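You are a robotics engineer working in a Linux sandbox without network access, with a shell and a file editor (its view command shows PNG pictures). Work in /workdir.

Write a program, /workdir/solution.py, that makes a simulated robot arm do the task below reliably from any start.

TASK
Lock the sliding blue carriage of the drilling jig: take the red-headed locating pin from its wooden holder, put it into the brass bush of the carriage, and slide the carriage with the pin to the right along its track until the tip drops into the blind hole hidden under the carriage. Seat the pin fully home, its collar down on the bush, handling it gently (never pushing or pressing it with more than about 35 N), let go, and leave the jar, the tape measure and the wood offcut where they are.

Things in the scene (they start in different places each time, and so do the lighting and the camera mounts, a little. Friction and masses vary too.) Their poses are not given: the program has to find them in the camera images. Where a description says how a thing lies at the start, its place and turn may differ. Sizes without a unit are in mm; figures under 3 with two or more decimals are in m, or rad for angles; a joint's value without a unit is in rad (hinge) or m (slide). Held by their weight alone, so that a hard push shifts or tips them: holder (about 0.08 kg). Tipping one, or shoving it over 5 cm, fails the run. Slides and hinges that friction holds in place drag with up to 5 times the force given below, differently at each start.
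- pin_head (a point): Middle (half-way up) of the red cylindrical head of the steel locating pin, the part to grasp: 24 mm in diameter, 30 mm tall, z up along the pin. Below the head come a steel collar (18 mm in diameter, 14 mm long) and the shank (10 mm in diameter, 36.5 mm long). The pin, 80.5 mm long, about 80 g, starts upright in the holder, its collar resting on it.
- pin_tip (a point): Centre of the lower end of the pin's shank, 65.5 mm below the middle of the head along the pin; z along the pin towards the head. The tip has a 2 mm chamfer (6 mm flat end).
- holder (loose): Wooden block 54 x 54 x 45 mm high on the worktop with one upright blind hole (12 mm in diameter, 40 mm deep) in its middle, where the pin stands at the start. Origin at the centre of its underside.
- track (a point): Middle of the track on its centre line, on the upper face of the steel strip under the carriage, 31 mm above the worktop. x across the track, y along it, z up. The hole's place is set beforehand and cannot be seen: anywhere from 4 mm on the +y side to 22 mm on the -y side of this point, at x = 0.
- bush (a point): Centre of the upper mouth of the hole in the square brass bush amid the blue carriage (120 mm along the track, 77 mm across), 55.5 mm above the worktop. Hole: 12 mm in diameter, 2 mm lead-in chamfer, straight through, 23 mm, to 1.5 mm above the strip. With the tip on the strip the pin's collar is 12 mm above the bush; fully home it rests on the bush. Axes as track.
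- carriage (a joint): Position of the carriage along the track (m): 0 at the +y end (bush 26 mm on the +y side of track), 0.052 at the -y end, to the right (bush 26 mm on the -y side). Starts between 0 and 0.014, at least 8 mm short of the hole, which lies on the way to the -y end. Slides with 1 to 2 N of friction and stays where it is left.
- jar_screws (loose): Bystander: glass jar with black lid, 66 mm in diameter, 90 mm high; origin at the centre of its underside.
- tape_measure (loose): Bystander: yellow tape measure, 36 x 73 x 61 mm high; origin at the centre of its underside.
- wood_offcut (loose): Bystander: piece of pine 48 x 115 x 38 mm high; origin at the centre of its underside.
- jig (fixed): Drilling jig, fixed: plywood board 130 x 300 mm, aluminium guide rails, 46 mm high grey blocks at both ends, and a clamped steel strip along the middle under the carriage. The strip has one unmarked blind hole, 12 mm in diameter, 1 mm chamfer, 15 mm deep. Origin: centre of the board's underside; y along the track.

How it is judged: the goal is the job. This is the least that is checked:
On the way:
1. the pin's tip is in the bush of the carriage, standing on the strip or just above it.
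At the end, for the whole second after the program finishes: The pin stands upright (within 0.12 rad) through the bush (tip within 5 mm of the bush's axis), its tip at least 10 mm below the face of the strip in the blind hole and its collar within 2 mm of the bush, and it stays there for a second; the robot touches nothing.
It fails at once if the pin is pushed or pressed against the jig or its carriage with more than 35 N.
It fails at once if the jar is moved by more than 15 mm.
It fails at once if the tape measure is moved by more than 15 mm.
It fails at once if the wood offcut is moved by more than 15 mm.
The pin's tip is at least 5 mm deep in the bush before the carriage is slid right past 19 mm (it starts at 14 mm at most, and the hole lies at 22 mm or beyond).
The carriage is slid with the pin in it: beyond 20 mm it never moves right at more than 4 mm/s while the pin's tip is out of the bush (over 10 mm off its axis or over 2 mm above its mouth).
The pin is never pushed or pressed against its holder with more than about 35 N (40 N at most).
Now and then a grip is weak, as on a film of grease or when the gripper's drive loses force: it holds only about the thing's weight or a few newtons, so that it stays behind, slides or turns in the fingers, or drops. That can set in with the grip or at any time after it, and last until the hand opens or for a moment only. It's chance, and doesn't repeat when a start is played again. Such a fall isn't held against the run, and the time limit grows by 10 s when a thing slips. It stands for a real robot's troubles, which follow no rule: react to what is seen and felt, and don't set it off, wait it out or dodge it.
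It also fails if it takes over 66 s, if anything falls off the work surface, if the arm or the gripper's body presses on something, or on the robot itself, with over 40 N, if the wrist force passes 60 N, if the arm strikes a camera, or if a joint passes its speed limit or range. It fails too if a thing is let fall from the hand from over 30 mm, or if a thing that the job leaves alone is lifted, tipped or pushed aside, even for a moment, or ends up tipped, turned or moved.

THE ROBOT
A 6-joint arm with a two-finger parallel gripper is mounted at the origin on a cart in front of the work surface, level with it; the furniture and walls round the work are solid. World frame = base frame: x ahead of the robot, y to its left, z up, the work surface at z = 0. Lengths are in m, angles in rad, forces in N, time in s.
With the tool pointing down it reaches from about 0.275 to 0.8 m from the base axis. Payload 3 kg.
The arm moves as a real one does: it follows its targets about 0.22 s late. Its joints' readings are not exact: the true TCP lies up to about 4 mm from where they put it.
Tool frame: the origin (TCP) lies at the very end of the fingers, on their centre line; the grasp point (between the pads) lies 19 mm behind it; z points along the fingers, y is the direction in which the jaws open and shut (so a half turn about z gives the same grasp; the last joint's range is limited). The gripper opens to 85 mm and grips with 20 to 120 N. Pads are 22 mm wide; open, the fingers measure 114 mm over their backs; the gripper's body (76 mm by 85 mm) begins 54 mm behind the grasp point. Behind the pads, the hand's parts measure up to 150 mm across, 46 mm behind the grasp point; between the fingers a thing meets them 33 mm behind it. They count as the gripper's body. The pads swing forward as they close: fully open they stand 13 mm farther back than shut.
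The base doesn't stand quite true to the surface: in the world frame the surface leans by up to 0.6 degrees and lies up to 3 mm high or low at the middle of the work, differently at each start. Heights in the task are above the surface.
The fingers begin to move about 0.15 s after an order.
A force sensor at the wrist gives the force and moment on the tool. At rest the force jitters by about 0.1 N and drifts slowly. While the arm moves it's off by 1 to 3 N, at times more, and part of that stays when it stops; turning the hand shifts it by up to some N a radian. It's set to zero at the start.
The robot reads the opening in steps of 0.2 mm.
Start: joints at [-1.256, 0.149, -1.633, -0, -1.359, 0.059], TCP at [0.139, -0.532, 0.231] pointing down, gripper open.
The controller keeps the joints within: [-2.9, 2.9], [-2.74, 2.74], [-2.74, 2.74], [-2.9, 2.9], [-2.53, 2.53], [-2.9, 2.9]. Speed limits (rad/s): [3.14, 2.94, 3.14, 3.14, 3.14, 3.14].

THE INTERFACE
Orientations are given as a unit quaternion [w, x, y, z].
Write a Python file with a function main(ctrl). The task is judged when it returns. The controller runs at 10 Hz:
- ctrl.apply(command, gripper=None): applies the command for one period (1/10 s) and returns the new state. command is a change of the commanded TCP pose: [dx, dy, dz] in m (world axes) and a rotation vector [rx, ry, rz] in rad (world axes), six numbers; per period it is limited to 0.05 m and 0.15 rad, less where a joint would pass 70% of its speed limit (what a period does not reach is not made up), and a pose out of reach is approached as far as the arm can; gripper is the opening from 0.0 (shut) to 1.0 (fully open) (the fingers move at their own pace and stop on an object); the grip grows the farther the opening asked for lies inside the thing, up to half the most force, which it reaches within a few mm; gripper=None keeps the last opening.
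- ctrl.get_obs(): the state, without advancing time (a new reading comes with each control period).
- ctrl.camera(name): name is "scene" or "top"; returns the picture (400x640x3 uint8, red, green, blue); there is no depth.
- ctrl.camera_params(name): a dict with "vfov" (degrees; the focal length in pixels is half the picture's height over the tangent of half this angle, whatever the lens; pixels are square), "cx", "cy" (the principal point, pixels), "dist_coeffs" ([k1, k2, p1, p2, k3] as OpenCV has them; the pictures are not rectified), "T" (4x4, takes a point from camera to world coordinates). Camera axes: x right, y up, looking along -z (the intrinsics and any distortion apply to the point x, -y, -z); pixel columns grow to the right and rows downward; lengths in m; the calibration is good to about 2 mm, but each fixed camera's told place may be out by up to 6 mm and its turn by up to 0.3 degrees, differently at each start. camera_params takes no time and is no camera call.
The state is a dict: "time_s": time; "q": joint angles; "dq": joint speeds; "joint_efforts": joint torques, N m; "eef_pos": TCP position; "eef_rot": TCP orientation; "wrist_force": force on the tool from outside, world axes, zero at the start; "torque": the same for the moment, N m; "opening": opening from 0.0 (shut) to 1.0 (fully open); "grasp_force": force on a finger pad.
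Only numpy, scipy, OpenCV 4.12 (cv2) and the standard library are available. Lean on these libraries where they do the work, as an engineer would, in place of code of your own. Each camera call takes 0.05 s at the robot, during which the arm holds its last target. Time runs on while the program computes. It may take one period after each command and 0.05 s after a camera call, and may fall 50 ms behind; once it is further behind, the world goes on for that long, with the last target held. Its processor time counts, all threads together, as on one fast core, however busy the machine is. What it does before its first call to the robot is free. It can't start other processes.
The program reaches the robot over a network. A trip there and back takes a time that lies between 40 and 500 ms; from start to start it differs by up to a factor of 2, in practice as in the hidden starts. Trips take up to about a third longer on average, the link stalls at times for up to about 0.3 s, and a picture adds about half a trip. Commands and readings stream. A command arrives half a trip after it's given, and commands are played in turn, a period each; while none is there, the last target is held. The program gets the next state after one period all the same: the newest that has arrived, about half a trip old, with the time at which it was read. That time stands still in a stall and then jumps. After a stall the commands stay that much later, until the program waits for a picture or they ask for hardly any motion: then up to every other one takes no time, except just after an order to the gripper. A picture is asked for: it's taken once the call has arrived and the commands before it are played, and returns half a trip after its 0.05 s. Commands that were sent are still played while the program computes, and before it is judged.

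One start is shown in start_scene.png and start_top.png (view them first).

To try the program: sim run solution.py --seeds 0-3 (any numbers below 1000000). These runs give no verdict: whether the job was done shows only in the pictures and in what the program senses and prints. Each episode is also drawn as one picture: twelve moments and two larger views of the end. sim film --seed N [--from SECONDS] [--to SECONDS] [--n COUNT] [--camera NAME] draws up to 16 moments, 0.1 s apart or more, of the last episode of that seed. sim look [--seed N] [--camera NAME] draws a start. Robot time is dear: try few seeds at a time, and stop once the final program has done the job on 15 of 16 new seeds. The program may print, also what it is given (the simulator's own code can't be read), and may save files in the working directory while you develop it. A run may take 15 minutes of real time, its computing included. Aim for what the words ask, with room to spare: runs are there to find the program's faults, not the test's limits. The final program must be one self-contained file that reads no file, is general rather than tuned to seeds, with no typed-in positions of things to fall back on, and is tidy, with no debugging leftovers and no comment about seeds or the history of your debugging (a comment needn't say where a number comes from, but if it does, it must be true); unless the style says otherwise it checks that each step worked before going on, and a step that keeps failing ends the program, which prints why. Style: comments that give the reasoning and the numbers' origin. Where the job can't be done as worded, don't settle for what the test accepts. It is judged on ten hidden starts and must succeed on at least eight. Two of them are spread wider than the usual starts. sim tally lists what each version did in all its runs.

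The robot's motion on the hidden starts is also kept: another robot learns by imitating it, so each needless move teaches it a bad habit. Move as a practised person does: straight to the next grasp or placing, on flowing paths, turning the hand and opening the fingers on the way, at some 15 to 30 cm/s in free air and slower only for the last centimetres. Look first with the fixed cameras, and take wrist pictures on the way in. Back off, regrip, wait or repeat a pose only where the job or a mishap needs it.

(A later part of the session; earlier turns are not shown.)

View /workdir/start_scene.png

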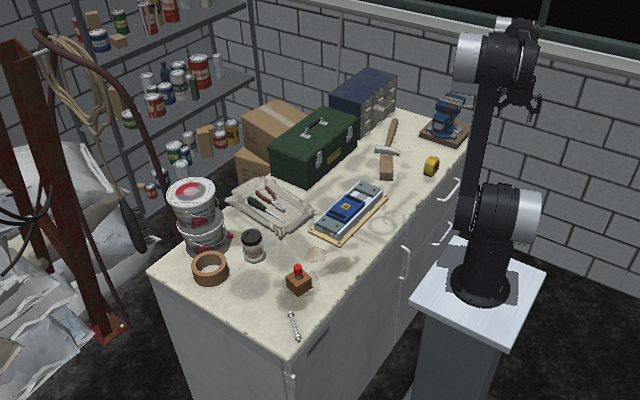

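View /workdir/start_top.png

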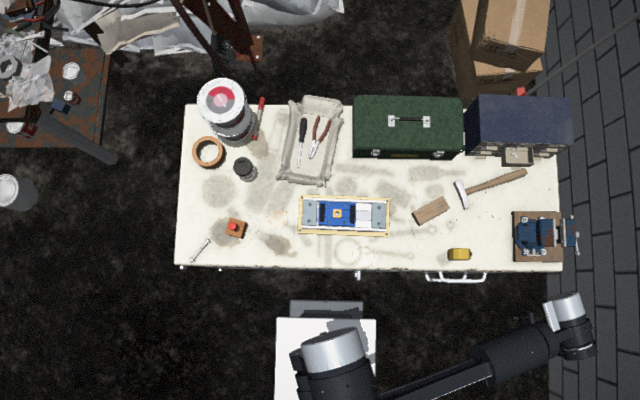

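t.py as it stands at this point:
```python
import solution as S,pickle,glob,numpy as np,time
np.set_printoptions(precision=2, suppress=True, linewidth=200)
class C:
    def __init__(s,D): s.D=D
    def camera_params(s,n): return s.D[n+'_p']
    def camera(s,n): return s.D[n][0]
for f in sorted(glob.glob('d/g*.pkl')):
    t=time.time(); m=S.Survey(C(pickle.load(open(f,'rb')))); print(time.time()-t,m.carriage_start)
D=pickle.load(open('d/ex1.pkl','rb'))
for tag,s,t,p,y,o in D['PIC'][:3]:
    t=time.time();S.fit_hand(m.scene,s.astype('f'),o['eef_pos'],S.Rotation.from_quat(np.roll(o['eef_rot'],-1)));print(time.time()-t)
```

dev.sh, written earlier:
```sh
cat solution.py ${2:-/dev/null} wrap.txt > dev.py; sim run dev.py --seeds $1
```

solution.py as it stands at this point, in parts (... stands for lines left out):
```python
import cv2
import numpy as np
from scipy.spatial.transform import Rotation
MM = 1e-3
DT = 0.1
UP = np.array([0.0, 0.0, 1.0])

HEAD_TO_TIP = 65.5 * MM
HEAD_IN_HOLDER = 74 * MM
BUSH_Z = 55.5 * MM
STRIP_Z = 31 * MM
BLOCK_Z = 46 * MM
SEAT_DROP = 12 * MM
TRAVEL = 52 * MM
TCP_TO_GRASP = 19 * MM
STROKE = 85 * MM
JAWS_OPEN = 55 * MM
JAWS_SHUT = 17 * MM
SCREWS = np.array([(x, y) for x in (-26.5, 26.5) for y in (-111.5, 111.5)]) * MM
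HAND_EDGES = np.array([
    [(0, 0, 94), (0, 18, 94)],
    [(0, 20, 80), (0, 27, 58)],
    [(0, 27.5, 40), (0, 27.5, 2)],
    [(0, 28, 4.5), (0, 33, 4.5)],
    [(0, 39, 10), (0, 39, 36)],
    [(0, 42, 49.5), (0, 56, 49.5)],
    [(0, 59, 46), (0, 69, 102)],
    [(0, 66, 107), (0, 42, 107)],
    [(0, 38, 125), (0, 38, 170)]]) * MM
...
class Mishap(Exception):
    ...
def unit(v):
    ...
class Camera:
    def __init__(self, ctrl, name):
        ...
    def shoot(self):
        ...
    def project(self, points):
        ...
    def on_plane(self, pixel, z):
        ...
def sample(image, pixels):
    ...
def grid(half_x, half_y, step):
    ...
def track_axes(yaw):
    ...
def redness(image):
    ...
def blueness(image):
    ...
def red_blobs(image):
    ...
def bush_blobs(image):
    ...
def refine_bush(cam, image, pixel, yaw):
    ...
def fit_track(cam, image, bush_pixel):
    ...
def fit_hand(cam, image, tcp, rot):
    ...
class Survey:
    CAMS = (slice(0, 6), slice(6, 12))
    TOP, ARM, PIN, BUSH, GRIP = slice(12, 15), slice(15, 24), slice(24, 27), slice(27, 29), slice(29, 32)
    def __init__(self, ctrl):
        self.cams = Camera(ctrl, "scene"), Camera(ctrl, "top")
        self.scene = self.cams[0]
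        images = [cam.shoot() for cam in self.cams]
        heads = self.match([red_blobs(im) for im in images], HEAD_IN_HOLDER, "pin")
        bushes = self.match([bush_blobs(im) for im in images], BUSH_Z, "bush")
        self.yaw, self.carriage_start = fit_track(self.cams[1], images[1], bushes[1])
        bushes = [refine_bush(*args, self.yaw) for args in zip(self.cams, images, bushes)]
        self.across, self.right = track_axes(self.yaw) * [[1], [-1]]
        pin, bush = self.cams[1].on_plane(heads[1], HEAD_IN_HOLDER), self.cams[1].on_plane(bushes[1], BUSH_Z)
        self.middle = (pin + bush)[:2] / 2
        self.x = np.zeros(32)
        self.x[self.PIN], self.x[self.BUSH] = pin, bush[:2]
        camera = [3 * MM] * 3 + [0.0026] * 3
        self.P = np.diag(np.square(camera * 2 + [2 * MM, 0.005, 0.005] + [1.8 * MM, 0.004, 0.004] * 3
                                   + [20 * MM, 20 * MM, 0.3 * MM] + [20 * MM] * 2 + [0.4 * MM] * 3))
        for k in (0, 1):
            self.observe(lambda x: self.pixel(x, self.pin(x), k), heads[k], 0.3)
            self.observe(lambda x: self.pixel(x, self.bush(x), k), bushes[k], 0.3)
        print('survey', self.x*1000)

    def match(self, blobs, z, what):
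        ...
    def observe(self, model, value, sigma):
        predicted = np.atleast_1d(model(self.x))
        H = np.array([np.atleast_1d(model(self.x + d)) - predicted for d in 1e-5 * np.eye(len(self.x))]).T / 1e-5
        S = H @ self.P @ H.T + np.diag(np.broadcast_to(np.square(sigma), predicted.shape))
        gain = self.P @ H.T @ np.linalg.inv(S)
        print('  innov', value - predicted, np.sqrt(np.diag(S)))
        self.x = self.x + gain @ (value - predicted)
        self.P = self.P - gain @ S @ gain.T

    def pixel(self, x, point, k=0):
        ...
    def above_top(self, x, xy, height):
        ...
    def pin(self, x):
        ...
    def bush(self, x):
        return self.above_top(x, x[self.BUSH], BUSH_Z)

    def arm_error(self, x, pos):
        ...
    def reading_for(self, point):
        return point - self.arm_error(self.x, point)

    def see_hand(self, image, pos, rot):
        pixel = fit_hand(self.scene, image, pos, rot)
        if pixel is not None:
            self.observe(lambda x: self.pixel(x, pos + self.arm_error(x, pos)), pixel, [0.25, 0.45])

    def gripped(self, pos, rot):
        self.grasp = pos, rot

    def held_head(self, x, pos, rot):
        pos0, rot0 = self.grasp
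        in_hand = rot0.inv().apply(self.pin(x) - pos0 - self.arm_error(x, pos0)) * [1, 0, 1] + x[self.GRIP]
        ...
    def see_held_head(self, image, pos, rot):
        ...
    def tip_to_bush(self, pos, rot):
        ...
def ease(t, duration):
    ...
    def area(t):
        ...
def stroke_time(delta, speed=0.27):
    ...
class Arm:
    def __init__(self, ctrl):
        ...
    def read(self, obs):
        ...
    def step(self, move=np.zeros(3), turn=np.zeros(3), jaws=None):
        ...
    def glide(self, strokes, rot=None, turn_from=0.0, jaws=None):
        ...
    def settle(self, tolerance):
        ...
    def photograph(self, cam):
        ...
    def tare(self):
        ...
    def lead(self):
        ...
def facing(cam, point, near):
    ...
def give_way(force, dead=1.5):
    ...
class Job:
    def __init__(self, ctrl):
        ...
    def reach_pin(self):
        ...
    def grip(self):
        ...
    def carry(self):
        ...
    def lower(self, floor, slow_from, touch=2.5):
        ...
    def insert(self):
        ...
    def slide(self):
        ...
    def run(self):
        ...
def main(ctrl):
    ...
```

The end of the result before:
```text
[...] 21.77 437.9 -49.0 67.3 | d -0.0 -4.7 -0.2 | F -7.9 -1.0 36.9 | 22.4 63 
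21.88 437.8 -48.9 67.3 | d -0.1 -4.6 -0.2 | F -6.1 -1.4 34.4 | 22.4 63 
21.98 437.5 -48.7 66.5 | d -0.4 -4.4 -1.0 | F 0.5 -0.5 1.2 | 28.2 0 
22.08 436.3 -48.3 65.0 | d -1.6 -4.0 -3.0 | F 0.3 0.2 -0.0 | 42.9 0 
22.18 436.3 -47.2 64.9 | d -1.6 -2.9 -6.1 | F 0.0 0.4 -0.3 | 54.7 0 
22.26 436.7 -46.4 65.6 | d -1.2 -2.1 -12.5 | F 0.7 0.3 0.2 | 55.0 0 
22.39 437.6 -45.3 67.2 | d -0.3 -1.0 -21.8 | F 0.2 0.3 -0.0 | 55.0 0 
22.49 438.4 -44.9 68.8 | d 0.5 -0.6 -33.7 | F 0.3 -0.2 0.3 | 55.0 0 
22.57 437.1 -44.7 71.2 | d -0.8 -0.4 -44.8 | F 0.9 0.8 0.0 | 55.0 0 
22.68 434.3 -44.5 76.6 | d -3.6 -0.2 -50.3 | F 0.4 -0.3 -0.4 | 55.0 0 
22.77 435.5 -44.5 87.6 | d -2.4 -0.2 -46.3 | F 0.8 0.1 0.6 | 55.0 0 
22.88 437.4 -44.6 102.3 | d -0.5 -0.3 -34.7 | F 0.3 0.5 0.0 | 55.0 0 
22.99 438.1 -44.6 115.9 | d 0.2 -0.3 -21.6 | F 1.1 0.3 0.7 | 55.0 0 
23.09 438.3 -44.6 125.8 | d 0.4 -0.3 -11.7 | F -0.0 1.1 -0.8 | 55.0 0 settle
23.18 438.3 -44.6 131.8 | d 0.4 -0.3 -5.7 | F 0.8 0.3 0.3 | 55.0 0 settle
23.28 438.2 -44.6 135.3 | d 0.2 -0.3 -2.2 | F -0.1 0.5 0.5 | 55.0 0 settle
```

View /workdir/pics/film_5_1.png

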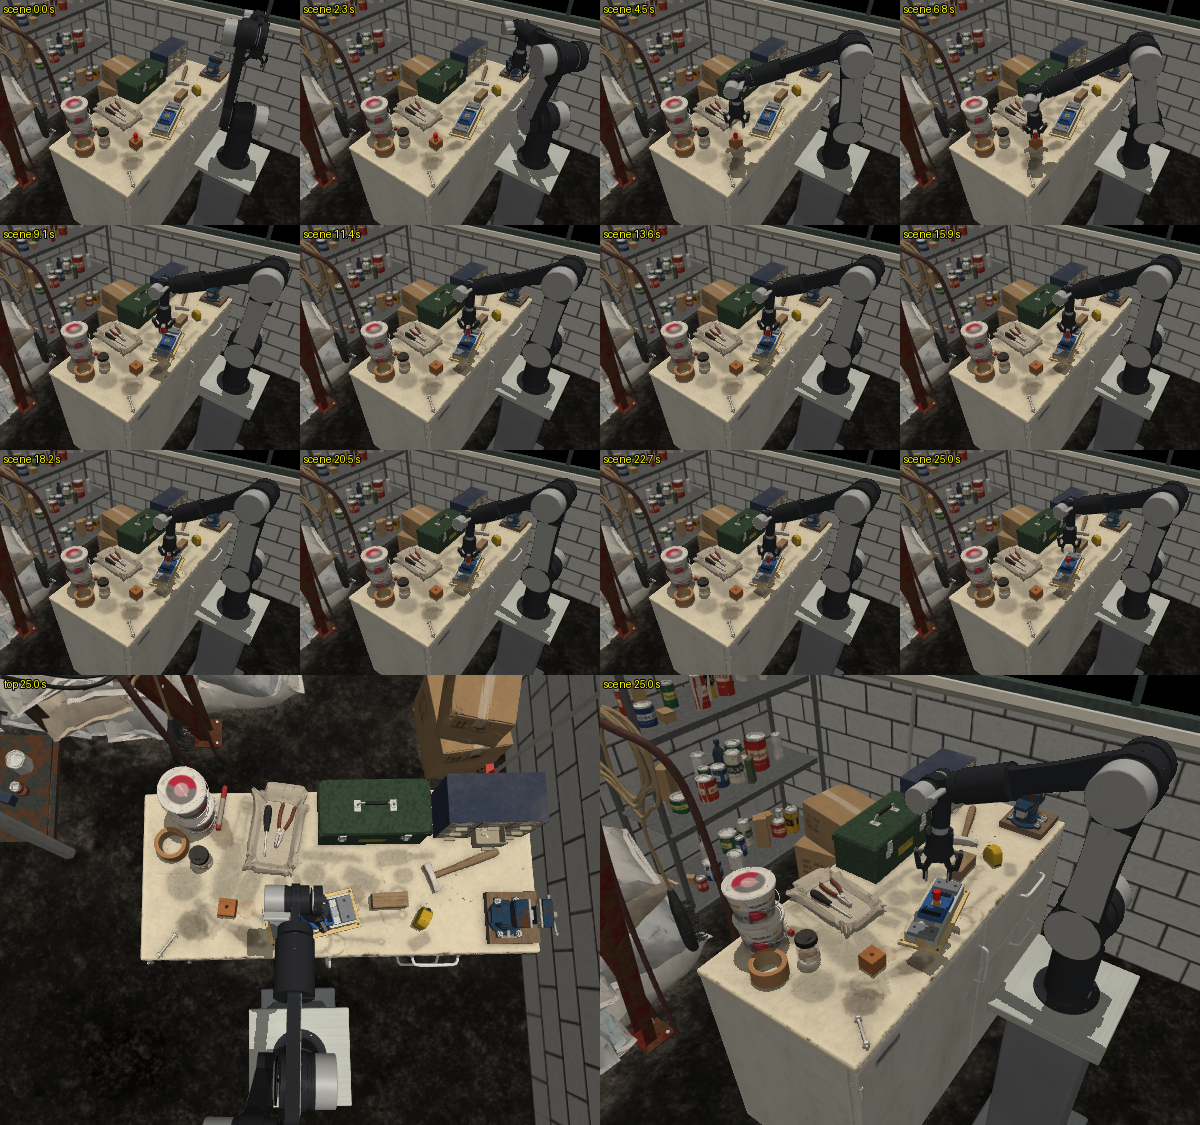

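```bash
cd /workdir; cat > ex2.py <<'E'
import numpy as np,pickle,hashlib
def main(ctrl):
    L=[];o=ctrl.get_obs();S={'p':np.array(o['eef_pos']),'o':o}
    def step(d,r=(0,0,0),tag=''):
        o=ctrl.apply(np.r_[d,r]);S['p']=S['p']+d;S['o']=o;L.append((S['p'],o,tag));return o
    def go(p,T):
        d=np.array(p)-S['p'];s=np.linspace(0,1,int(T*10)+1);s=np.diff(s**3*(10-15*s+6*s*s))
        for k in s: step(d*k)
    go([.47,-.3,.2],1.8);go([.48,0,.2],1.6)
    def twist(j):
        o=S['o'];q=o['q'];rad=np.array([np.cos(q[0]),np.sin(q[0]),0]);ax=np.cross([0,0,1],rad);up=np.array([0,0,1.])
        sh=.284*up;el=sh+.377*(np.sin(q[1])*rad+np.cos(q[1])*up);wr=o['eef_pos']+.319*up
        piv,sg={1:(sh,1),2:(el,-1),4:(wr,-1)}[j]
        return sg*np.r_[np.cross(ax,o['eef_pos']-piv),ax]
    for sgn,A in[(1,0),(-1,0),(1,1.5),(-1,1.5),(1,2.3),(-1,2.5)]:
        go([.48,0,S['p'][2]-.016],.8)
        for i in range(10):step(np.array([0,0,-.0003]),tag='down')
        for i in range(3):step(np.zeros(3),tag='hold')
        tw=(twist(2) if sgn>0 else -twist(1)-twist(4))*A*1e-3/.2
        for i in range(17):
            k={0:1,2:-1}.get(i,0)
            step(np.array([sgn*.0003*min(1,(i+1)/3),-.0005*0,0])+k*tw[:3],k*tw[3:],tag='s%+d_%.1f'%(sgn,A))
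    k=hashlib.md5(np.array(ctrl.camera_params('top')['T']).tobytes()).hexdigest()[:5]
    pickle.dump(L,open('d/e2_%s.pkl'%k,'wb'));print(k)
E
sim run ex2.py --seeds 2-3; cat > t.py <<'E'
import pickle,glob,numpy as np,itertools
for f in glob.glob('d/e2_*'):
    L=pickle.load(open(f,'rb'));print(f)
    for tag,g in itertools.groupby(L,key=lambda r:r[2]):
        g=list(g)
        if tag=='down': print('down d',((g[-1][1]['eef_pos']-g[-1][0])*1000).round(2), g[-1][1]['joint_efforts'][[1,2,4]].round(1))
        if tag=='hold': p=g[-1][0]
        if tag[:1]=='s':
            print(tag);P=np.array([r[1]['eef_pos']-p for r in g])*1000;E=np.array([r[1]['joint_efforts'] for r in g])
            for n,v in(('x',P[:,0]),('z',P[:,2]),('t2',E[:,1]),('t3',E[:,2]),('t5',E[:,4])):print('  %2s'%n,' '.join('%5.1f'%a for a in v))
E
python3 t.py
```

```text
seed 2: ran (27.66 s)
  peaks (forces smoothed over 0.04 s; joint_speed as a share of its limit): {'wrist_N': 0.73, 'joint_speed': 0.25}
  printed:
    78c86
seed 3: ran (27.62 s)
  peaks (forces smoothed over 0.04 s; joint_speed as a share of its limit): {'wrist_N': 0.73, 'joint_speed': 0.25}
  printed:
    282db
seed 2 drawn, picture: /workdir/pics/film_7_2.png
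seed 3 drawn, picture: /workdir/pics/film_7_3.png
2 run
d/e2_282db.pkl
down d [ 0.05 -0.21  1.62] [2.2 8.3 2.2]
s+1_0.0
   x   0.0   0.0   0.0   0.0  -0.0  -0.0  -0.2  -0.2  -0.3  -0.4   0.1   1.3   2.2   2.6   3.0   3.4   3.8
   z   0.6   0.6   0.6   0.5   0.3   0.0  -0.4  -0.8  -1.2  -1.6  -1.4  -0.4   0.1   0.3   0.4   0.4   0.5
  t2   2.1   2.2   2.4   2.5   2.6   2.4   2.3   2.3   2.3   2.3   2.0   2.2   2.2   2.2   2.1   2.1   2.0
  t3   8.2   8.3   8.6   9.4  11.1  13.2  17.4  21.6  26.7  32.4  31.9  30.5  30.7  31.0  30.9  31.0  31.0
  t5   2.2   2.2   2.3   2.2   2.2   2.3   2.2   2.2   2.2   2.2   2.2   2.2   2.2   2.2   2.2   2.2   2.2
down d [ 0.05 -0.22  1.59] [1.9 8.  2.2]
s-1_0.0
   x   0.0   0.0   0.0  -0.1  -0.3  -0.6  -1.0  -1.4  -1.8  -2.2  -2.5  -2.5  -2.6  -2.9  -3.1  -3.4  -3.7
   z   0.6   0.6   0.6   0.5   0.3  -0.0  -0.4  -0.8  -1.1  -1.5  -1.5  -0.7  -0.0   0.3   0.4   0.5   0.5
  t2   1.7   1.8   1.4  -1.0  -4.3  -9.4 -15.9 -24.6 -32.6 -44.3 -45.7 -42.5 -41.7 -42.1 -42.3 -42.4 -42.4
  t3   8.1   8.0   7.9   7.8   7.8   7.9   7.9   7.9   7.9   7.9   8.1   7.9   7.8   7.9   7.9   7.9   7.9
  t5   2.3   2.2   2.3   2.2   2.3   2.2   2.3   2.2   2.2   2.2   2.2   2.2   2.2   2.2   2.2   2.3   2.3
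down d [ 0.04 -0.21  1.76] [1.6 7.7 2.2]
s+1_1.5
   x   0.0   0.0   0.1   0.0   0.0  -0.1  -0.2  -0.3   0.5   1.3   1.7   2.1   2.4   2.8   3.1   3.4   3.7
   z   0.7   0.6   0.6   0.5   0.4   0.1  -0.3  -0.6  -0.2   0.3   0.4   0.4   0.5   0.5   0.5   0.5   0.5
  t2   1.3   1.4   1.6   1.9   1.9   1.8   1.8   1.7   1.6   1.7   1.7   1.5   1.6   1.5   1.5   1.4   1.4
  t3   7.7   7.7  10.0  22.3  27.2  27.5  30.0  32.5  30.2  30.1  30.3  30.4  30.4  30.3  30.3  30.4  30.3
  t5   2.2   2.3   2.3   2.2   2.2   2.2   2.2   2.2   2.1   2.1   2.0   2.0   1.9   1.9   1.8   1.7   1.6
down d [ 0.07 -0.24  1.77] [1.3 7.4 2.3]
s-1_1.5
   x   0.0   0.0   0.0  -0.0  -0.3  -0.6  -1.0  -1.4  -1.7  -1.8  -2.0  -2.2  -2.6  -2.9  -3.1  -3.5  -3.8
   z   0.7   0.6   0.6   0.5   0.4   0.1  -0.3  -0.7  -0.4   0.2   0.4   0.5   0.5   0.5   0.5   0.5   0.5
  t2   1.0   1.1 -12.6 -27.4 -36.0 -36.2 -41.8 -48.6 -44.1 -42.8 -43.0 -43.3 -43.3 -43.3 -43.3 -43.3 -43.2
  t3   7.4   7.4   7.3   7.2   7.1   7.2   7.3   7.3   7.4   7.2   7.3   7.3   7.3   7.3   7.4   7.3   7.3
  t5   2.2   2.3   1.2  -0.5  -2.0  -1.6  -1.3  -1.1  -0.9  -0.8  -0.7  -0.6  -0.5  -0.3  -0.3  -0.1   0.0
down d [ 0.08 -0.21  1.74] [1.  7.2 2.3]
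s+1_2.3
   x   0.1   0.1   0.1   0.1   0.7   1.0   0.9   0.8   0.7   1.3   2.0   2.3   2.6   2.9   3.2   3.6   3.9
   z   0.7   0.6   0.6   0.5   0.9   1.0   0.6   0.3  -0.0   0.2   0.5   0.5   0.5   0.5   0.5   0.5   0.5
  t2   0.6   0.7   1.0   1.0   0.9   1.1   0.9   0.9   0.9   0.8   0.8   0.8   0.7   0.7   0.7   0.7   0.7
  t3   6.6   6.4  14.5  29.4  28.8  27.5  27.8  29.4  32.1  29.4  29.3  29.6  29.6  29.5  29.6  29.6  29.6
  t5   2.2   2.3   2.2   2.2   2.2   2.1   2.1   2.0   2.0   1.8   1.8   1.6   1.5   1.3   1.2   1.1   0.8
down d [ 0.1  -0.58  1.78] [0.4 6.6 2.2]
s-1_2.5
   x   0.1   0.1   0.1   0.0  -1.1  -1.5  -1.9  -2.4  -2.5  -2.3  -2.4  -2.4  -2.6  -2.8  -3.1  -3.4  -3.7
   z   0.7   0.7   0.6   0.6   1.4   1.3   0.9   0.6   0.2  -0.1   0.0   0.4   0.6   0.5   0.5   0.5   0.5
  t2   0.1   0.3 -19.2 -50.4 -39.9 -37.5 -37.8 -40.5 -44.6 -50.0 -45.2 -43.7 -44.1 -44.3 -44.3 -44.3 -44.3
  t3   6.7   6.7   6.7   6.5   6.5   6.5   6.6   6.6   6.6   6.6   6.7   6.5   6.6   6.6   6.6   6.6   6.6
  t5   2.2   2.2   0.8  -2.9  -1.6  -0.4   1.0   2.4   2.2   2.1   2.2   2.2   2.2   2.3   2.2   2.3   2.2
d/e2_78c86.pkl
down d [ 0.05 -0.23  1.87] [2.4 8.3 2.3]
s+1_0.0
   x   0.0   0.0   0.0   0.0   0.0  -0.0  -0.1  -0.2  -0.2  -0.3  -0.4   0.5   1.6   2.3   2.7   3.1   3.5
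   z   0.7   0.6   0.6   0.5   0.4   0.2  -0.1  -0.5  -0.8  -1.3  -1.6  -1.1  -0.2   0.1   0.3   0.4   0.5
  t2   2.2   2.3   2.4   2.6   2.7   2.7   2.6   2.5   2.5   2.4   2.5   2.3   2.5   2.4   2.3   2.3   2.2
  t3   8.4   8.4   8.3   8.8   9.9  12.0  14.3  18.5  21.3  28.1  33.0  31.2  30.6  30.9  31.0  31.0  31.1
  t5   2.3   2.2   2.2   2.2   2.2   2.3   2.3   2.2   2.2   2.2   2.2   2.2   2.2   2.2   2.2   2.2   2.2
down d [ 0.05 -0.23  1.84] [2.2 8.  2.3]
s-1_0.0
   x   0.0   0.0   0.0  -0.0  -0.1  -0.4  -0.7  -1.1  -1.4  -1.9  -2.3  -2.5  -2.5  -2.7  -2.9  -3.2  -3.5
   z   0.7   0.6   0.6   0.5   0.4   0.2  -0.2  -0.5  -0.8  -1.3  -1.6  -1.3  -0.4   0.1   0.4   0.4   0.5
  t2   1.9   2.0   1.8   1.2  -1.0  -5.3 -11.2 -17.6 -25.2 -35.8 -47.1 -43.9 -41.8 -41.6 -42.0 -42.2 -42.2
  t3   8.1   8.1   8.0   8.0   7.9   7.9   8.0   7.9   8.0   8.0   8.0   8.1   7.9   7.9   7.9   8.0   8.0
  t5   2.3   2.2   2.2   2.3   2.2   2.2   2.2   2.3   2.2   2.3   2.3   2.2   2.2   2.3   2.3   2.3   2.3
down d [ 0.05 -0.24  1.81] [1.8 7.7 2.2]
s+1_1.5
   x   0.0   0.0   0.1   0.0   0.0  -0.1  -0.1  -0.3   0.2   1.1   1.5   2.0   2.4   2.7   3.0   3.3   3.7
   z   0.7   0.6   0.6   0.5   0.4   0.2  -0.1  -0.5  -0.3   0.2   0.3   0.4   0.5   0.5   0.5   0.5   0.5
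  t2   1.5   1.6   1.8   1.9   2.1   2.1   2.0   1.8   1.6   1.9   1.8   1.7   1.6   1.7   1.6   1.6   1.6
  t3   7.8   7.8   9.5  19.2  26.8  27.3  28.9  32.4  30.9  30.0  30.3  30.5  30.5  30.4  30.5  30.4  30.5
  t5   2.2   2.2   2.2   2.2   2.3   2.2   2.2   2.2   2.1   2.1   2.0   2.0   2.0   1.9   1.8   1.7   1.6
down d [ 0.05 -0.24  1.85] [1.4 7.4 2.3]
s-1_1.5
   x   0.0  -0.0  -0.0  -0.0  -0.3  -0.5  -1.0  -1.4  -1.6  -1.7  -1.9  -2.2  -2.5  -2.8  -3.1  -3.4  -3.8
   z   1.0   0.6   0.6   0.5   0.3   0.1  -0.3  -0.6  -0.4   0.1   0.4   0.5   0.5   0.5   0.5   0.6   0.5
  t2   1.4   1.2  -7.0 -22.7 -35.7 -34.7 -40.5 -47.6 -44.4 -42.8 -42.7 -43.1 -43.2 -43.2 -43.1 -43.1 -43.0
  t3   7.5   7.5   7.4   7.4   7.3   7.4   7.3   7.4   7.5   7.3   7.3   7.4   7.4   7.4   7.4   7.4   7.4
  t5   2.3   2.2   1.7   0.1  -1.9  -1.6  -1.2  -1.0  -0.9  -0.7  -0.6  -0.5  -0.4  -0.3  -0.2  -0.0   0.1
down d [ 0.26 -0.23  1.86] [1.2 6.6 2.2]
s+1_2.3
   x  -0.0   0.0   0.0   0.0   0.9   1.1   1.0   0.9   0.7   1.1   1.9   2.3   2.6   2.9   3.3   3.6   3.9
   z   0.6   0.6   0.6   0.5   1.0   1.0   0.7   0.4   0.0   0.1   0.4   0.5   0.5   0.5   0.5   0.5   0.5
  t2   0.8   0.8   1.1   1.2   1.1   1.3   1.1   1.0   1.0   0.8   1.0   1.0   0.9   0.8   0.8   0.9   0.8
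  t3   7.0   6.9  15.1  30.2  28.1  27.3  27.4  28.7  31.7  29.9  29.2  29.6  29.7  29.7  29.6  29.7  29.7
  t5   2.2   2.2   2.2   2.2   2.2   2.2   2.1   2.1   1.9   1.9   1.7   1.7   1.5   1.4   1.2   1.0   0.8
down d [ 0.1  -0.59  1.74] [0.6 6.8 2.2]
s-1_2.5
   x   0.1   0.0  -0.0  -0.1  -1.1  -1.5  -1.5  -2.4  -2.4  -2.2  -2.3  -2.2  -2.4  -2.7  -3.0  -3.3  -3.6
   z   0.7   0.6   0.6   0.5   1.3   1.3   1.2   0.6   0.2  -0.1   0.0   0.4   0.6   0.6   0.5   0.5   0.5
  t2   0.3   0.4 -22.2 -50.9 -40.8 -37.4 -37.2 -40.3 -43.8 -48.6 -45.1 -43.7 -43.9 -44.1 -44.1 -44.1 -44.1
  t3   6.8   6.8   6.7   6.6   6.6   6.5   6.6   6.7   6.8   6.6   6.8   6.6   6.6   6.7   6.7   6.7   6.7
  t5   2.2   2.3   0.5  -3.0  -1.7  -0.4  -0.1   2.3   2.2   2.2   2.3   2.2   2.3   2.2   2.2   2.2   2.3
```

```bash
cd /workdir; python3 - <<'E'
s=open('solution.py').read()
a=s.index('    def gripped(self'); 
head=s[:a]
head=head.replace("        self.middle = (pin + bush)[:2] / 2\n","        self.middle = (pin + bush)[:2] / 2\n        self.first_image = images[0]\n        self.first_bush = self.scene.on_plane(bushes[0], BUSH_Z)\n        self.carriage = self.carriage_start\n")
head=head.replace("return self.above_top(x, x[self.BUSH], BUSH_Z)","return self.above_top(x, x[self.BUSH] + (self.carriage - self.carriage_start) * self.right[:2], BUSH_Z)")
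head=head.replace("SEAT_DROP = 12 * MM\n","SEAT_DROP = 12 * MM\nHEAD_AT_HOME = 84.5 * MM\nSHOULDER_Z, UPPER_ARM, WRIST_TO_TCP = 0.284, 0.377, 0.319\nKNOCK = 1.9e-3\nFIRM = 9.0\n")
body='''    def forget(self, part, value, sigma):
        self.x[part] = value
        self.P[part, :] = self.P[:, part] = 0
        self.P[part, part] = np.diag(np.square(sigma))

    def gripped(self, pos, rot):
        self.grasp = pos, rot
        self.forget(self.GRIP, 0, [0.4 * MM] * 3)

    def held_head(self, x, pos, rot):
        pos0, rot0 = self.grasp
        in_hand = rot0.inv().apply(self.pin(x) - pos0 - self.arm_error(x, pos0)) * [1, 0, 1]
        return pos + self.arm_error(x, pos) + rot.apply(in_hand) + (rot * rot0.inv()).apply(x[self.GRIP])

    def see_held_head(self, image, pos, rot, tip_on_carriage=False):
        model = lambda x: self.pixel(x, self.held_head(x, pos, rot))
        pixel = nearest(red_blobs(image), model(self.x), 14)
        if pixel is None:
            raise Mishap("the pin is not seen in the hand")
        before = self.x[self.GRIP][2]
        if tip_on_carriage or np.linalg.norm(pixel - model(self.x)) > 1.5:
            self.P[self.GRIP, self.GRIP] += np.diag(np.square([2 * MM, 2 * MM, 15 * MM]))
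        if tip_on_carriage:
            self.observe(lambda x: self.held_head(x, pos, rot)[2] - self.bush(x)[2], HEAD_TO_TIP - MM, MM)
        self.observe(model, pixel, 0.3)
        return self.x[self.GRIP][2] - before

    def tip_to_bush(self, pos, rot):
        return self.bush(self.x) - self.held_head(self.x, pos, rot) + HEAD_TO_TIP * UP

    def see_carriage(self, image):
        patch = self.first_bush + (grid(28 * MM, 27 * MM, 1.5 * MM) + [0, 31 * MM]) @ track_axes(self.yaw)
        tint = lambda im: blueness(im) / (im[..., 0] + im[..., 2] + 40)
        before, now = sample(tint(self.first_image), self.scene.project(patch)), tint(image)
        places = np.arange(-2 * MM, TRAVEL + 2 * MM, 0.5 * MM)
        score = [np.corrcoef(before.ravel(), sample(now, self.scene.project(
            patch + (s - self.carriage_start) * self.right)).ravel())[0, 1] for s in places]
        print('carriage', self.carriage*1000, places[np.argmax(score)]*1000, max(score))
        if max(score) > 0.6:
            self.carriage = places[np.argmax(score)]

    def height_in_bush(self, image):
        home = self.bush(self.x) + (HEAD_AT_HOME - BUSH_Z) * UP
        low, high = self.pixel(self.x, home), self.pixel(self.x, home + SEAT_DROP * UP)
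        pixel = nearest(red_blobs(image), high, 7)
        if pixel is None:
            return None
        height = SEAT_DROP * (pixel - low) @ (high - low) / np.sum((high - low) ** 2)
        aside = np.linalg.norm(low + (high - low) * height / SEAT_DROP - pixel)
        print('in bush', height*1000, aside)
        return height if aside < 3 and -6 * MM < height < 24 * MM else None

    def see_standing_pin(self, image, near, height, play):
        self.forget(self.PIN, [*near(self.x)[:2], height], [50 * MM, 50 * MM, 0.5 * MM])
        pixel = nearest(red_blobs(image), self.pixel(self.x, self.pin(self.x)), 8)
        if pixel is not None:
            self.observe(lambda x: self.pixel(x, self.pin(x)), pixel, 0.3)
        return pixel is not None


def nearest(pixels, expected, within):
    close = [p for p in pixels if np.linalg.norm(p - expected) < within]
    return min(close, key=lambda p: np.linalg.norm(p - expected), default=None)


def ease(t, duration):
    ramp = min(0.8, duration / 2)
    def area(t):
        u = np.clip(t / ramp, 0, 1)
        return ramp * (u ** 3 - u ** 4 / 2) + max(t - ramp, 0)
    t = np.clip(t, 0, duration)
    return (area(t) - area(t - duration + ramp)) / (duration - ramp)


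def stroke_time(delta, speed=0.28):
    distance = np.linalg.norm(delta)
    return distance / speed + 0.8 if distance > 0.8 * speed else max(0.4, 1.6 * (distance / (0.8 * speed)) ** 0.4)


class Arm:
    def __init__(self, ctrl):
        self.ctrl = ctrl
        self.bias = np.zeros(3)
        self.holding = False
        self.read(ctrl.get_obs())
        self.target, self.target_rot = self.pos.copy(), self.rot
        self.sag = np.zeros(3)
        self.fresh = True
        self.rising, self.against = [False, False], [0.0, 0.0]
        self.pulses = np.zeros((4, 6))

    def read(self, obs):
        self.obs = obs
        self.pos = np.array(obs["eef_pos"])
        self.rot = Rotation.from_quat(np.roll(obs["eef_rot"], -1))
        self.force = np.array(obs["wrist_force"]) - self.bias
        self.gap = obs["opening"] * STROKE

    def unstick(self, move, active):
        q = self.obs["q"]
        out = np.array([np.cos(q[0]), np.sin(q[0]), 0])
        axis = np.cross(out, UP)
        shoulder = SHOULDER_Z * UP
        pivots = shoulder, shoulder + UPPER_ARM * (np.sin(q[1]) * out + np.cos(q[1]) * UP)
        wrist = self.pos - self.rot.apply([0, 0, WRIST_TO_TCP])
        rise = np.linalg.lstsq(np.column_stack([np.cross(axis, wrist - p) for p in pivots]), move, rcond=None)[0]
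        for j, pivot in enumerate(pivots):
            self.against[j] = max(0.0, self.against[j] + (-rise[j] if self.rising[j] else rise[j]))
            if self.against[j] > (2.5e-3 if self.rising[j] else 0.5e-3):
                self.rising[j], self.against[j] = not self.rising[j], 0.0
                if self.rising[j] and active:
                    twist = np.r_[np.cross(axis, self.pos - pivot), axis] * KNOCK / (3 * DT)
                    self.pulses[0] += twist
                    self.pulses[3] -= twist
        pulse, self.pulses = self.pulses[0], np.vstack([self.pulses[1:], np.zeros(6)])
        return pulse

    def step(self, move=np.zeros(3), turn=np.zeros(3), jaws=None, contact=False):
        self.target = self.target + move
        self.target_rot = Rotation.from_rotvec(turn) * self.target_rot
        before = self.obs["time_s"]
        command = np.r_[move, turn] + self.unstick(move, contact)
        self.read(self.ctrl.apply(command, None if jaws is None else jaws / STROKE))
        self.fresh = self.obs["time_s"] > before
        if self.holding and self.gap < 19.5 * MM:
            self.holding = False
            raise Mishap("the pin has left the fingers")

    def glide(self, strokes, rot=None, turn_from=0.0, jaws=None, contact=False):
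        total = max(start + duration for _, start, duration in strokes)
        turn = np.zeros(3) if rot is None else (rot * self.target_rot.inv()).as_rotvec()
        for t in np.arange(0, total - 1e-6, DT):
            share = lambda start, duration: ease(t + DT - start, duration) - ease(t - start, duration)
            self.step(sum(delta * share(*timing) for delta, *timing in strokes),
                      turn * share(turn_from, total - turn_from), jaws if t == 0 else None, contact and t < 0.35)

    def lag(self):
        return self.pos - self.sag - self.target

    def settle(self, tolerance):
        for _ in range(15):
            if np.linalg.norm(self.lag()) < tolerance and not self.pulses.any():
                return
            self.step()

    def photograph(self, cam):
        self.settle(5 * MM)
        image = cam.shoot()
        self.read(self.ctrl.get_obs())
        return image, self.pos, self.rot

    def tare(self):
        self.bias, self.force = self.bias + self.force, np.zeros(3)

    def close(self):
        self.step(jaws=JAWS_SHUT)
        for _ in range(15):
            self.step()
            if self.obs["grasp_force"] > 20 or self.gap < 19.5 * MM:
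                break
        if not 19.5 * MM < self.gap < 28 * MM:
            raise Mishap("the fingers have not closed on the pin's head")
        self.holding = True

    def open(self):
        self.holding = False
        self.step(jaws=JAWS_OPEN)
        for _ in range(15):
            if self.gap > 27 * MM:
                return
            self.step()


def facing(cam, point, near):
    side = unit(np.cross(UP, point - cam.pos))
    side *= np.sign(side @ near.apply([0, 1, 0]))
    return Rotation.from_matrix(np.column_stack([np.cross(side, -UP), side, -UP]))


def give_way(force, dead):
    size = np.linalg.norm(force)
    return force * np.clip(0.05 * MM * (size - dead), 0, 0.15 * MM) / max(size, 1e-9)


def keep_pressure(fz):
    return np.clip(0.02 * MM * (np.clip(fz, FIRM, 16) - fz), -0.3 * MM, 0.1 * MM)


class Job:
    def __init__(self, ctrl):
        self.map = Survey(ctrl)
        self.arm = Arm(ctrl)
        self.margin = 3.5 * MM

    def reach_pin(self):
        arm, m = self.arm, self.map
        hover = m.reading_for(m.pin(m.x)) + 36 * MM * UP
        delta = hover - arm.target
        T = stroke_time(delta)
        arm.glide([(delta * [1, 0, 0], 0, 0.8 * T), (delta * [0, 1, 0], 0, T), (delta * UP, 0.3 * T, 0.7 * T)],
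                  facing(m.scene, hover, arm.rot), jaws=JAWS_OPEN)
        m.see_hand(*arm.photograph(m.scene))

    def grip(self):
        arm, m = self.arm, self.map
        delta = m.reading_for(m.pin(m.x)) - TCP_TO_GRASP * UP - arm.target - arm.sag
        print('grip delta', delta*1000, 'sag', arm.sag*1000)
        T = stroke_time(delta)
        arm.glide([(delta * [1, 1, 0], 0, 0.6 * T), (delta * UP, 0, T)])
        arm.settle(8 * MM)
        arm.close()
        m.gripped(arm.pos, arm.rot)

    def carry(self):
        arm, m = self.arm, self.map
        rot = facing(m.scene, m.bush(m.x), arm.rot)
        hover = m.bush(m.x) + 50 * MM * UP
        hover += m.tip_to_bush(hover, rot) + 18 * MM * UP
        lift = 90 * MM * UP
        delta = hover - arm.target - lift
        T, start = stroke_time(delta), 0.7
        arm.glide([(lift, 0, 1.3), (delta * [1, 1, 0], start, T), (delta * UP, start + T - 1.0, 0.9)], rot, start, contact=True)
        slip = m.see_held_head(*arm.photograph(m.scene))
        print('slip', slip*1000)
        arm.tare()

    def descend(self, floor, slow_from, lead, patience=0, aside=np.zeros(3)):
        arm = self.arm
        free, mark, waited, speed = arm.force * [1, 1, 0], arm.pos[2], 0, 0.0
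        for _ in range(200):
            f, z = arm.force, arm.pos[2]
            if z < floor:
                return False
            move = 0.4 * aside
            aside = aside - move
            room = arm.target[2] + arm.sag[2] - slow_from
            clear = f[2] < 2.5 + 0.5 * np.linalg.norm(free)
            if clear:
                free = f * [1, 1, 0] if f[2] < 2.5 else free
            elif patience:
                move = move + give_way(f * [1, 1, 0] - free, 1.0) * arm.fresh
            if f[2] > FIRM:
                waited, mark = (0, z) if z < mark - 0.4 * MM and patience else (waited + arm.fresh, mark)
                if waited > patience:
                    return True
                speed = keep_pressure(f[2]) * arm.fresh
            elif clear and room > 0.3 * MM:
                speed = min(speed + 1.0 * MM, 3 * MM, max(0.5 * room, 0.3 * MM))
            else:
                speed = np.clip(lead - arm.lag()[2], 0.06 * MM * (f[2] > 2.5) * arm.fresh, lead / 3)
            arm.step(move - speed * UP, contact=True)
        raise Mishap("the descent does not end")

    def insert(self):
        arm, m = self.arm, self.map
        delta = m.tip_to_bush(arm.pos, arm.rot)
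        mouth = arm.pos[2] + delta[2]
        print('insert delta', delta*1000, 'mouth', mouth*1000, 'lag', arm.lag()*1000, arm.obs['time_s'])
        if self.descend(mouth - 5 * MM, mouth + self.margin - 1 * MM, 1.6 * MM, 10, (delta + arm.lag()) * [1, 1, 0]):
            raise Mishap("the tip does not enter the bush")
        strip = mouth - (BUSH_Z - STRIP_Z)
        felt = self.descend(strip - 6 * MM, strip + self.margin, 1.0 * MM)
        print('strip', (arm.pos[2]-strip)*1000, arm.obs['time_s'])
        if not felt or arm.pos[2] > strip + 7 * MM:
            raise Mishap("the strip is not felt where it should be")

    def slide(self):
        arm, m = self.arm, self.map
        origin, level, load, speed, way = arm.pos @ m.right - m.carriage, arm.pos[2], FIRM, 0.0, 1
        for _ in range(250):
            f, z = arm.force, arm.pos[2]
            m.carriage = arm.pos @ m.right - origin
            if f[2] < 2.5 or (z < level - 0.3 * MM and f[2] < 0.6 * load):
                print('probe', arm.obs['time_s'], m.carriage*1000)
                if not self.descend(level - 0.8 * MM, np.inf, 1.4 * MM):
                    return level
                speed, load = 0.0, FIRM
                continue
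            if z < level - 1.2 * MM:
                return level
            level += np.clip(z - level, -0.04 * MM, 0.04 * MM)
            load += 0.3 * (f[2] - load)
            if way * (m.carriage - 35 * MM) > 16 * MM or -way * f @ m.right > 22:
                if way < 0:
                    raise Mishap("no hole is felt along the track")
                way, speed = -1, 0.0
            speed = min(speed + 0.2 * MM, 0.85 * MM)
            side = give_way((f @ m.across) * m.across, 4.0)
            arm.step((side + way * speed * m.right - keep_pressure(f[2]) * UP) * arm.fresh, contact=True)
        raise Mishap("the slide does not end")

    def seat(self, level):
        arm = self.arm
        print('dropped', arm.obs['time_s'])
        if self.descend(level - 4 * MM, np.inf, 1.8 * MM, 12):
            raise Mishap("the tip does not enter the hole")
        home = level - SEAT_DROP
        felt = self.descend(home - 3 * MM, home + 1.5 * MM, 1.1 * MM)
        print('seat', felt, (level - arm.pos[2])*1000, arm.obs['time_s'])
        if not felt or arm.pos[2] > home + 2 * MM:
            raise Mishap("the collar is not felt on the bush")

    def run(self):
        arm, m = self.arm, self.map
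        self.reach_pin()
        arm.sag = arm.lag()
        self.grip()
        self.carry()
        self.insert()
        self.seat(self.slide())
        arm.open()
        arm.glide([(70 * MM * UP, 0, 1.0)])
        image = arm.photograph(m.scene)[0]
        m.see_carriage(image)
        m.height_in_bush(image)


def main(ctrl):
    np.set_printoptions(precision=2, suppress=True, linewidth=200)
    try:
        Job(ctrl).run()
    except Mishap as why:
        print("Stopped:", why)
'''
head=head.replace("        print('survey', self.x*1000)\n","").replace("print('  innov', value - predicted, np.sqrt(np.diag(S)))","print('i', value - predicted, end=' ')")
open('solution.py','w').write(head+body)
E
sh dev.sh 0-3
```

```text
seed 0: ran (41.32 s, 0.05 s of it while the program computed)
  peaks (forces smoothed over 0.04 s; joint_speed as a share of its limit): {'wrist_N': 37.13, 'joint_speed': 0.23}
  printed:
    track -14.15 [  1.6 -18.4] [0.21 0.21 0.24 0.22]
    i [4.4  0.45] i [3.15 1.71] i [-1.65 -3.1 ] i [ 1.97 -0.83] hand [2.8 0.9] 35.283592 0.8431372549019608
    i [ 0.8  -0.47] grip delta [  1.31   2.95 -56.05] sag [-0.19 -0.76  0.71]
    i [0.13 1.11] slip -0.10589252384349276
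    insert delta [  0.61  -1.23 -17.49] mouth 102.9260769205989 lag [0.53 0.86 0.82] 9.975
    strip 0.3560766550635974 15.8833
    probe 19.775 35.224251340011726
    dropped 19.8833
    Stopped: the descent does not end
    LOG 79caa
seed 1: ran (25.77 s, 0.05 s of it while the program computed)
  peaks (forces smoothed over 0.04 s; joint_speed as a share of its limit): {'wrist_N': 35.96, 'joint_speed': 0.24}
  printed:
    track 12.45 [ -0.4 -11.6] [0.17 0.15 0.17 0.17]
    i [-0.74 -1.3 ] i [-1.38 -0.23] i [-0.86  1.37] i [ 1.43 -0.06] hand [-1.5  0.6] 54.113884 0.9671052631578947
    i [-0.73  0.81] grip delta [ -0.27  -2.48 -54.87] sag [-0.2  -0.35  0.65]
    i [-0.07  0.64] slip -0.08149192059527158
    insert delta [  0.09  -0.71 -18.24] mouth 103.80493336458613 lag [0.42 0.29 0.53] 9.675
    strip 0.26847798846664495 16.5833
    probe 18.975 28.666571585580975
    dropped 19.3667
    seat True 11.569243981985958 22.2583
    carriage 28.666571585580975 30.0 0.9784616639985869
    in bush 3.771081288710213 0.13315176941427417
    LOG a1022
seed 2: ran (9.32 s)
  peaks (forces smoothed over 0.04 s; joint_speed as a share of its limit): {'wrist_N': 9.02, 'joint_speed': 0.23}
  printed:
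    track -11.9 [  1.6 -21. ] [0.23 0.2  0.23 0.21]
    i [1.65 2.71] i [0.4  3.75] i [ 0.99 -2.65] i [ 2.61 -0.66] hand [-1.2  2.8] 44.089645 0.8486842105263158
    i [-1.51 -0.21] grip delta [ -3.46  -1.48 -55.96] sag [-0.22 -0.53  0.67]
    Stopped: the pin has left the fingers
    LOG 78c86
seed 3: ran (26.34 s, 0.13 s of it while the program computed)
  peaks (forces smoothed over 0.04 s; joint_speed as a share of its limit): {'wrist_N': 25.6, 'joint_speed': 0.25}
  printed:
    track 2.65 [  0.  -13.8] [0.24 0.22 0.24 0.26]
    i [-1.88  0.04] i [-1.94  0.78] i [0.74 1.2 ] i [ 1.27 -0.27] hand [-1.1 -1.5] 52.73384 0.9150326797385621
    i [ 0.12 -2.07] grip delta [ -2.85   4.66 -57.51] sag [-0.1  -0.52  0.69]
    i [-0.01 -0.35] slip 0.026258856990173628
    insert delta [ -0.64   0.37 -20.44] mouth 99.1223671791029 lag [0.51 0.48 1.05] 10.4583
    strip -0.05969405869112043 17.0667
    probe 20.0667 29.601612307366423
    dropped 20.4667
    seat True 11.581645092327175 23.0583
    carriage 29.601612307366423 32.0 0.962927657312506
    in bush 1.2515793793501155 0.050909708035574305
    LOG 282db
seed 0 drawn, picture: /workdir/pics/film_11_0.png
seed 1 drawn, picture: /workdir/pics/film_11_1.png
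seed 2 drawn, picture: /workdir/pics/film_11_2.png
seed 3 drawn, picture: /workdir/pics/film_11_3.png
4 run
```

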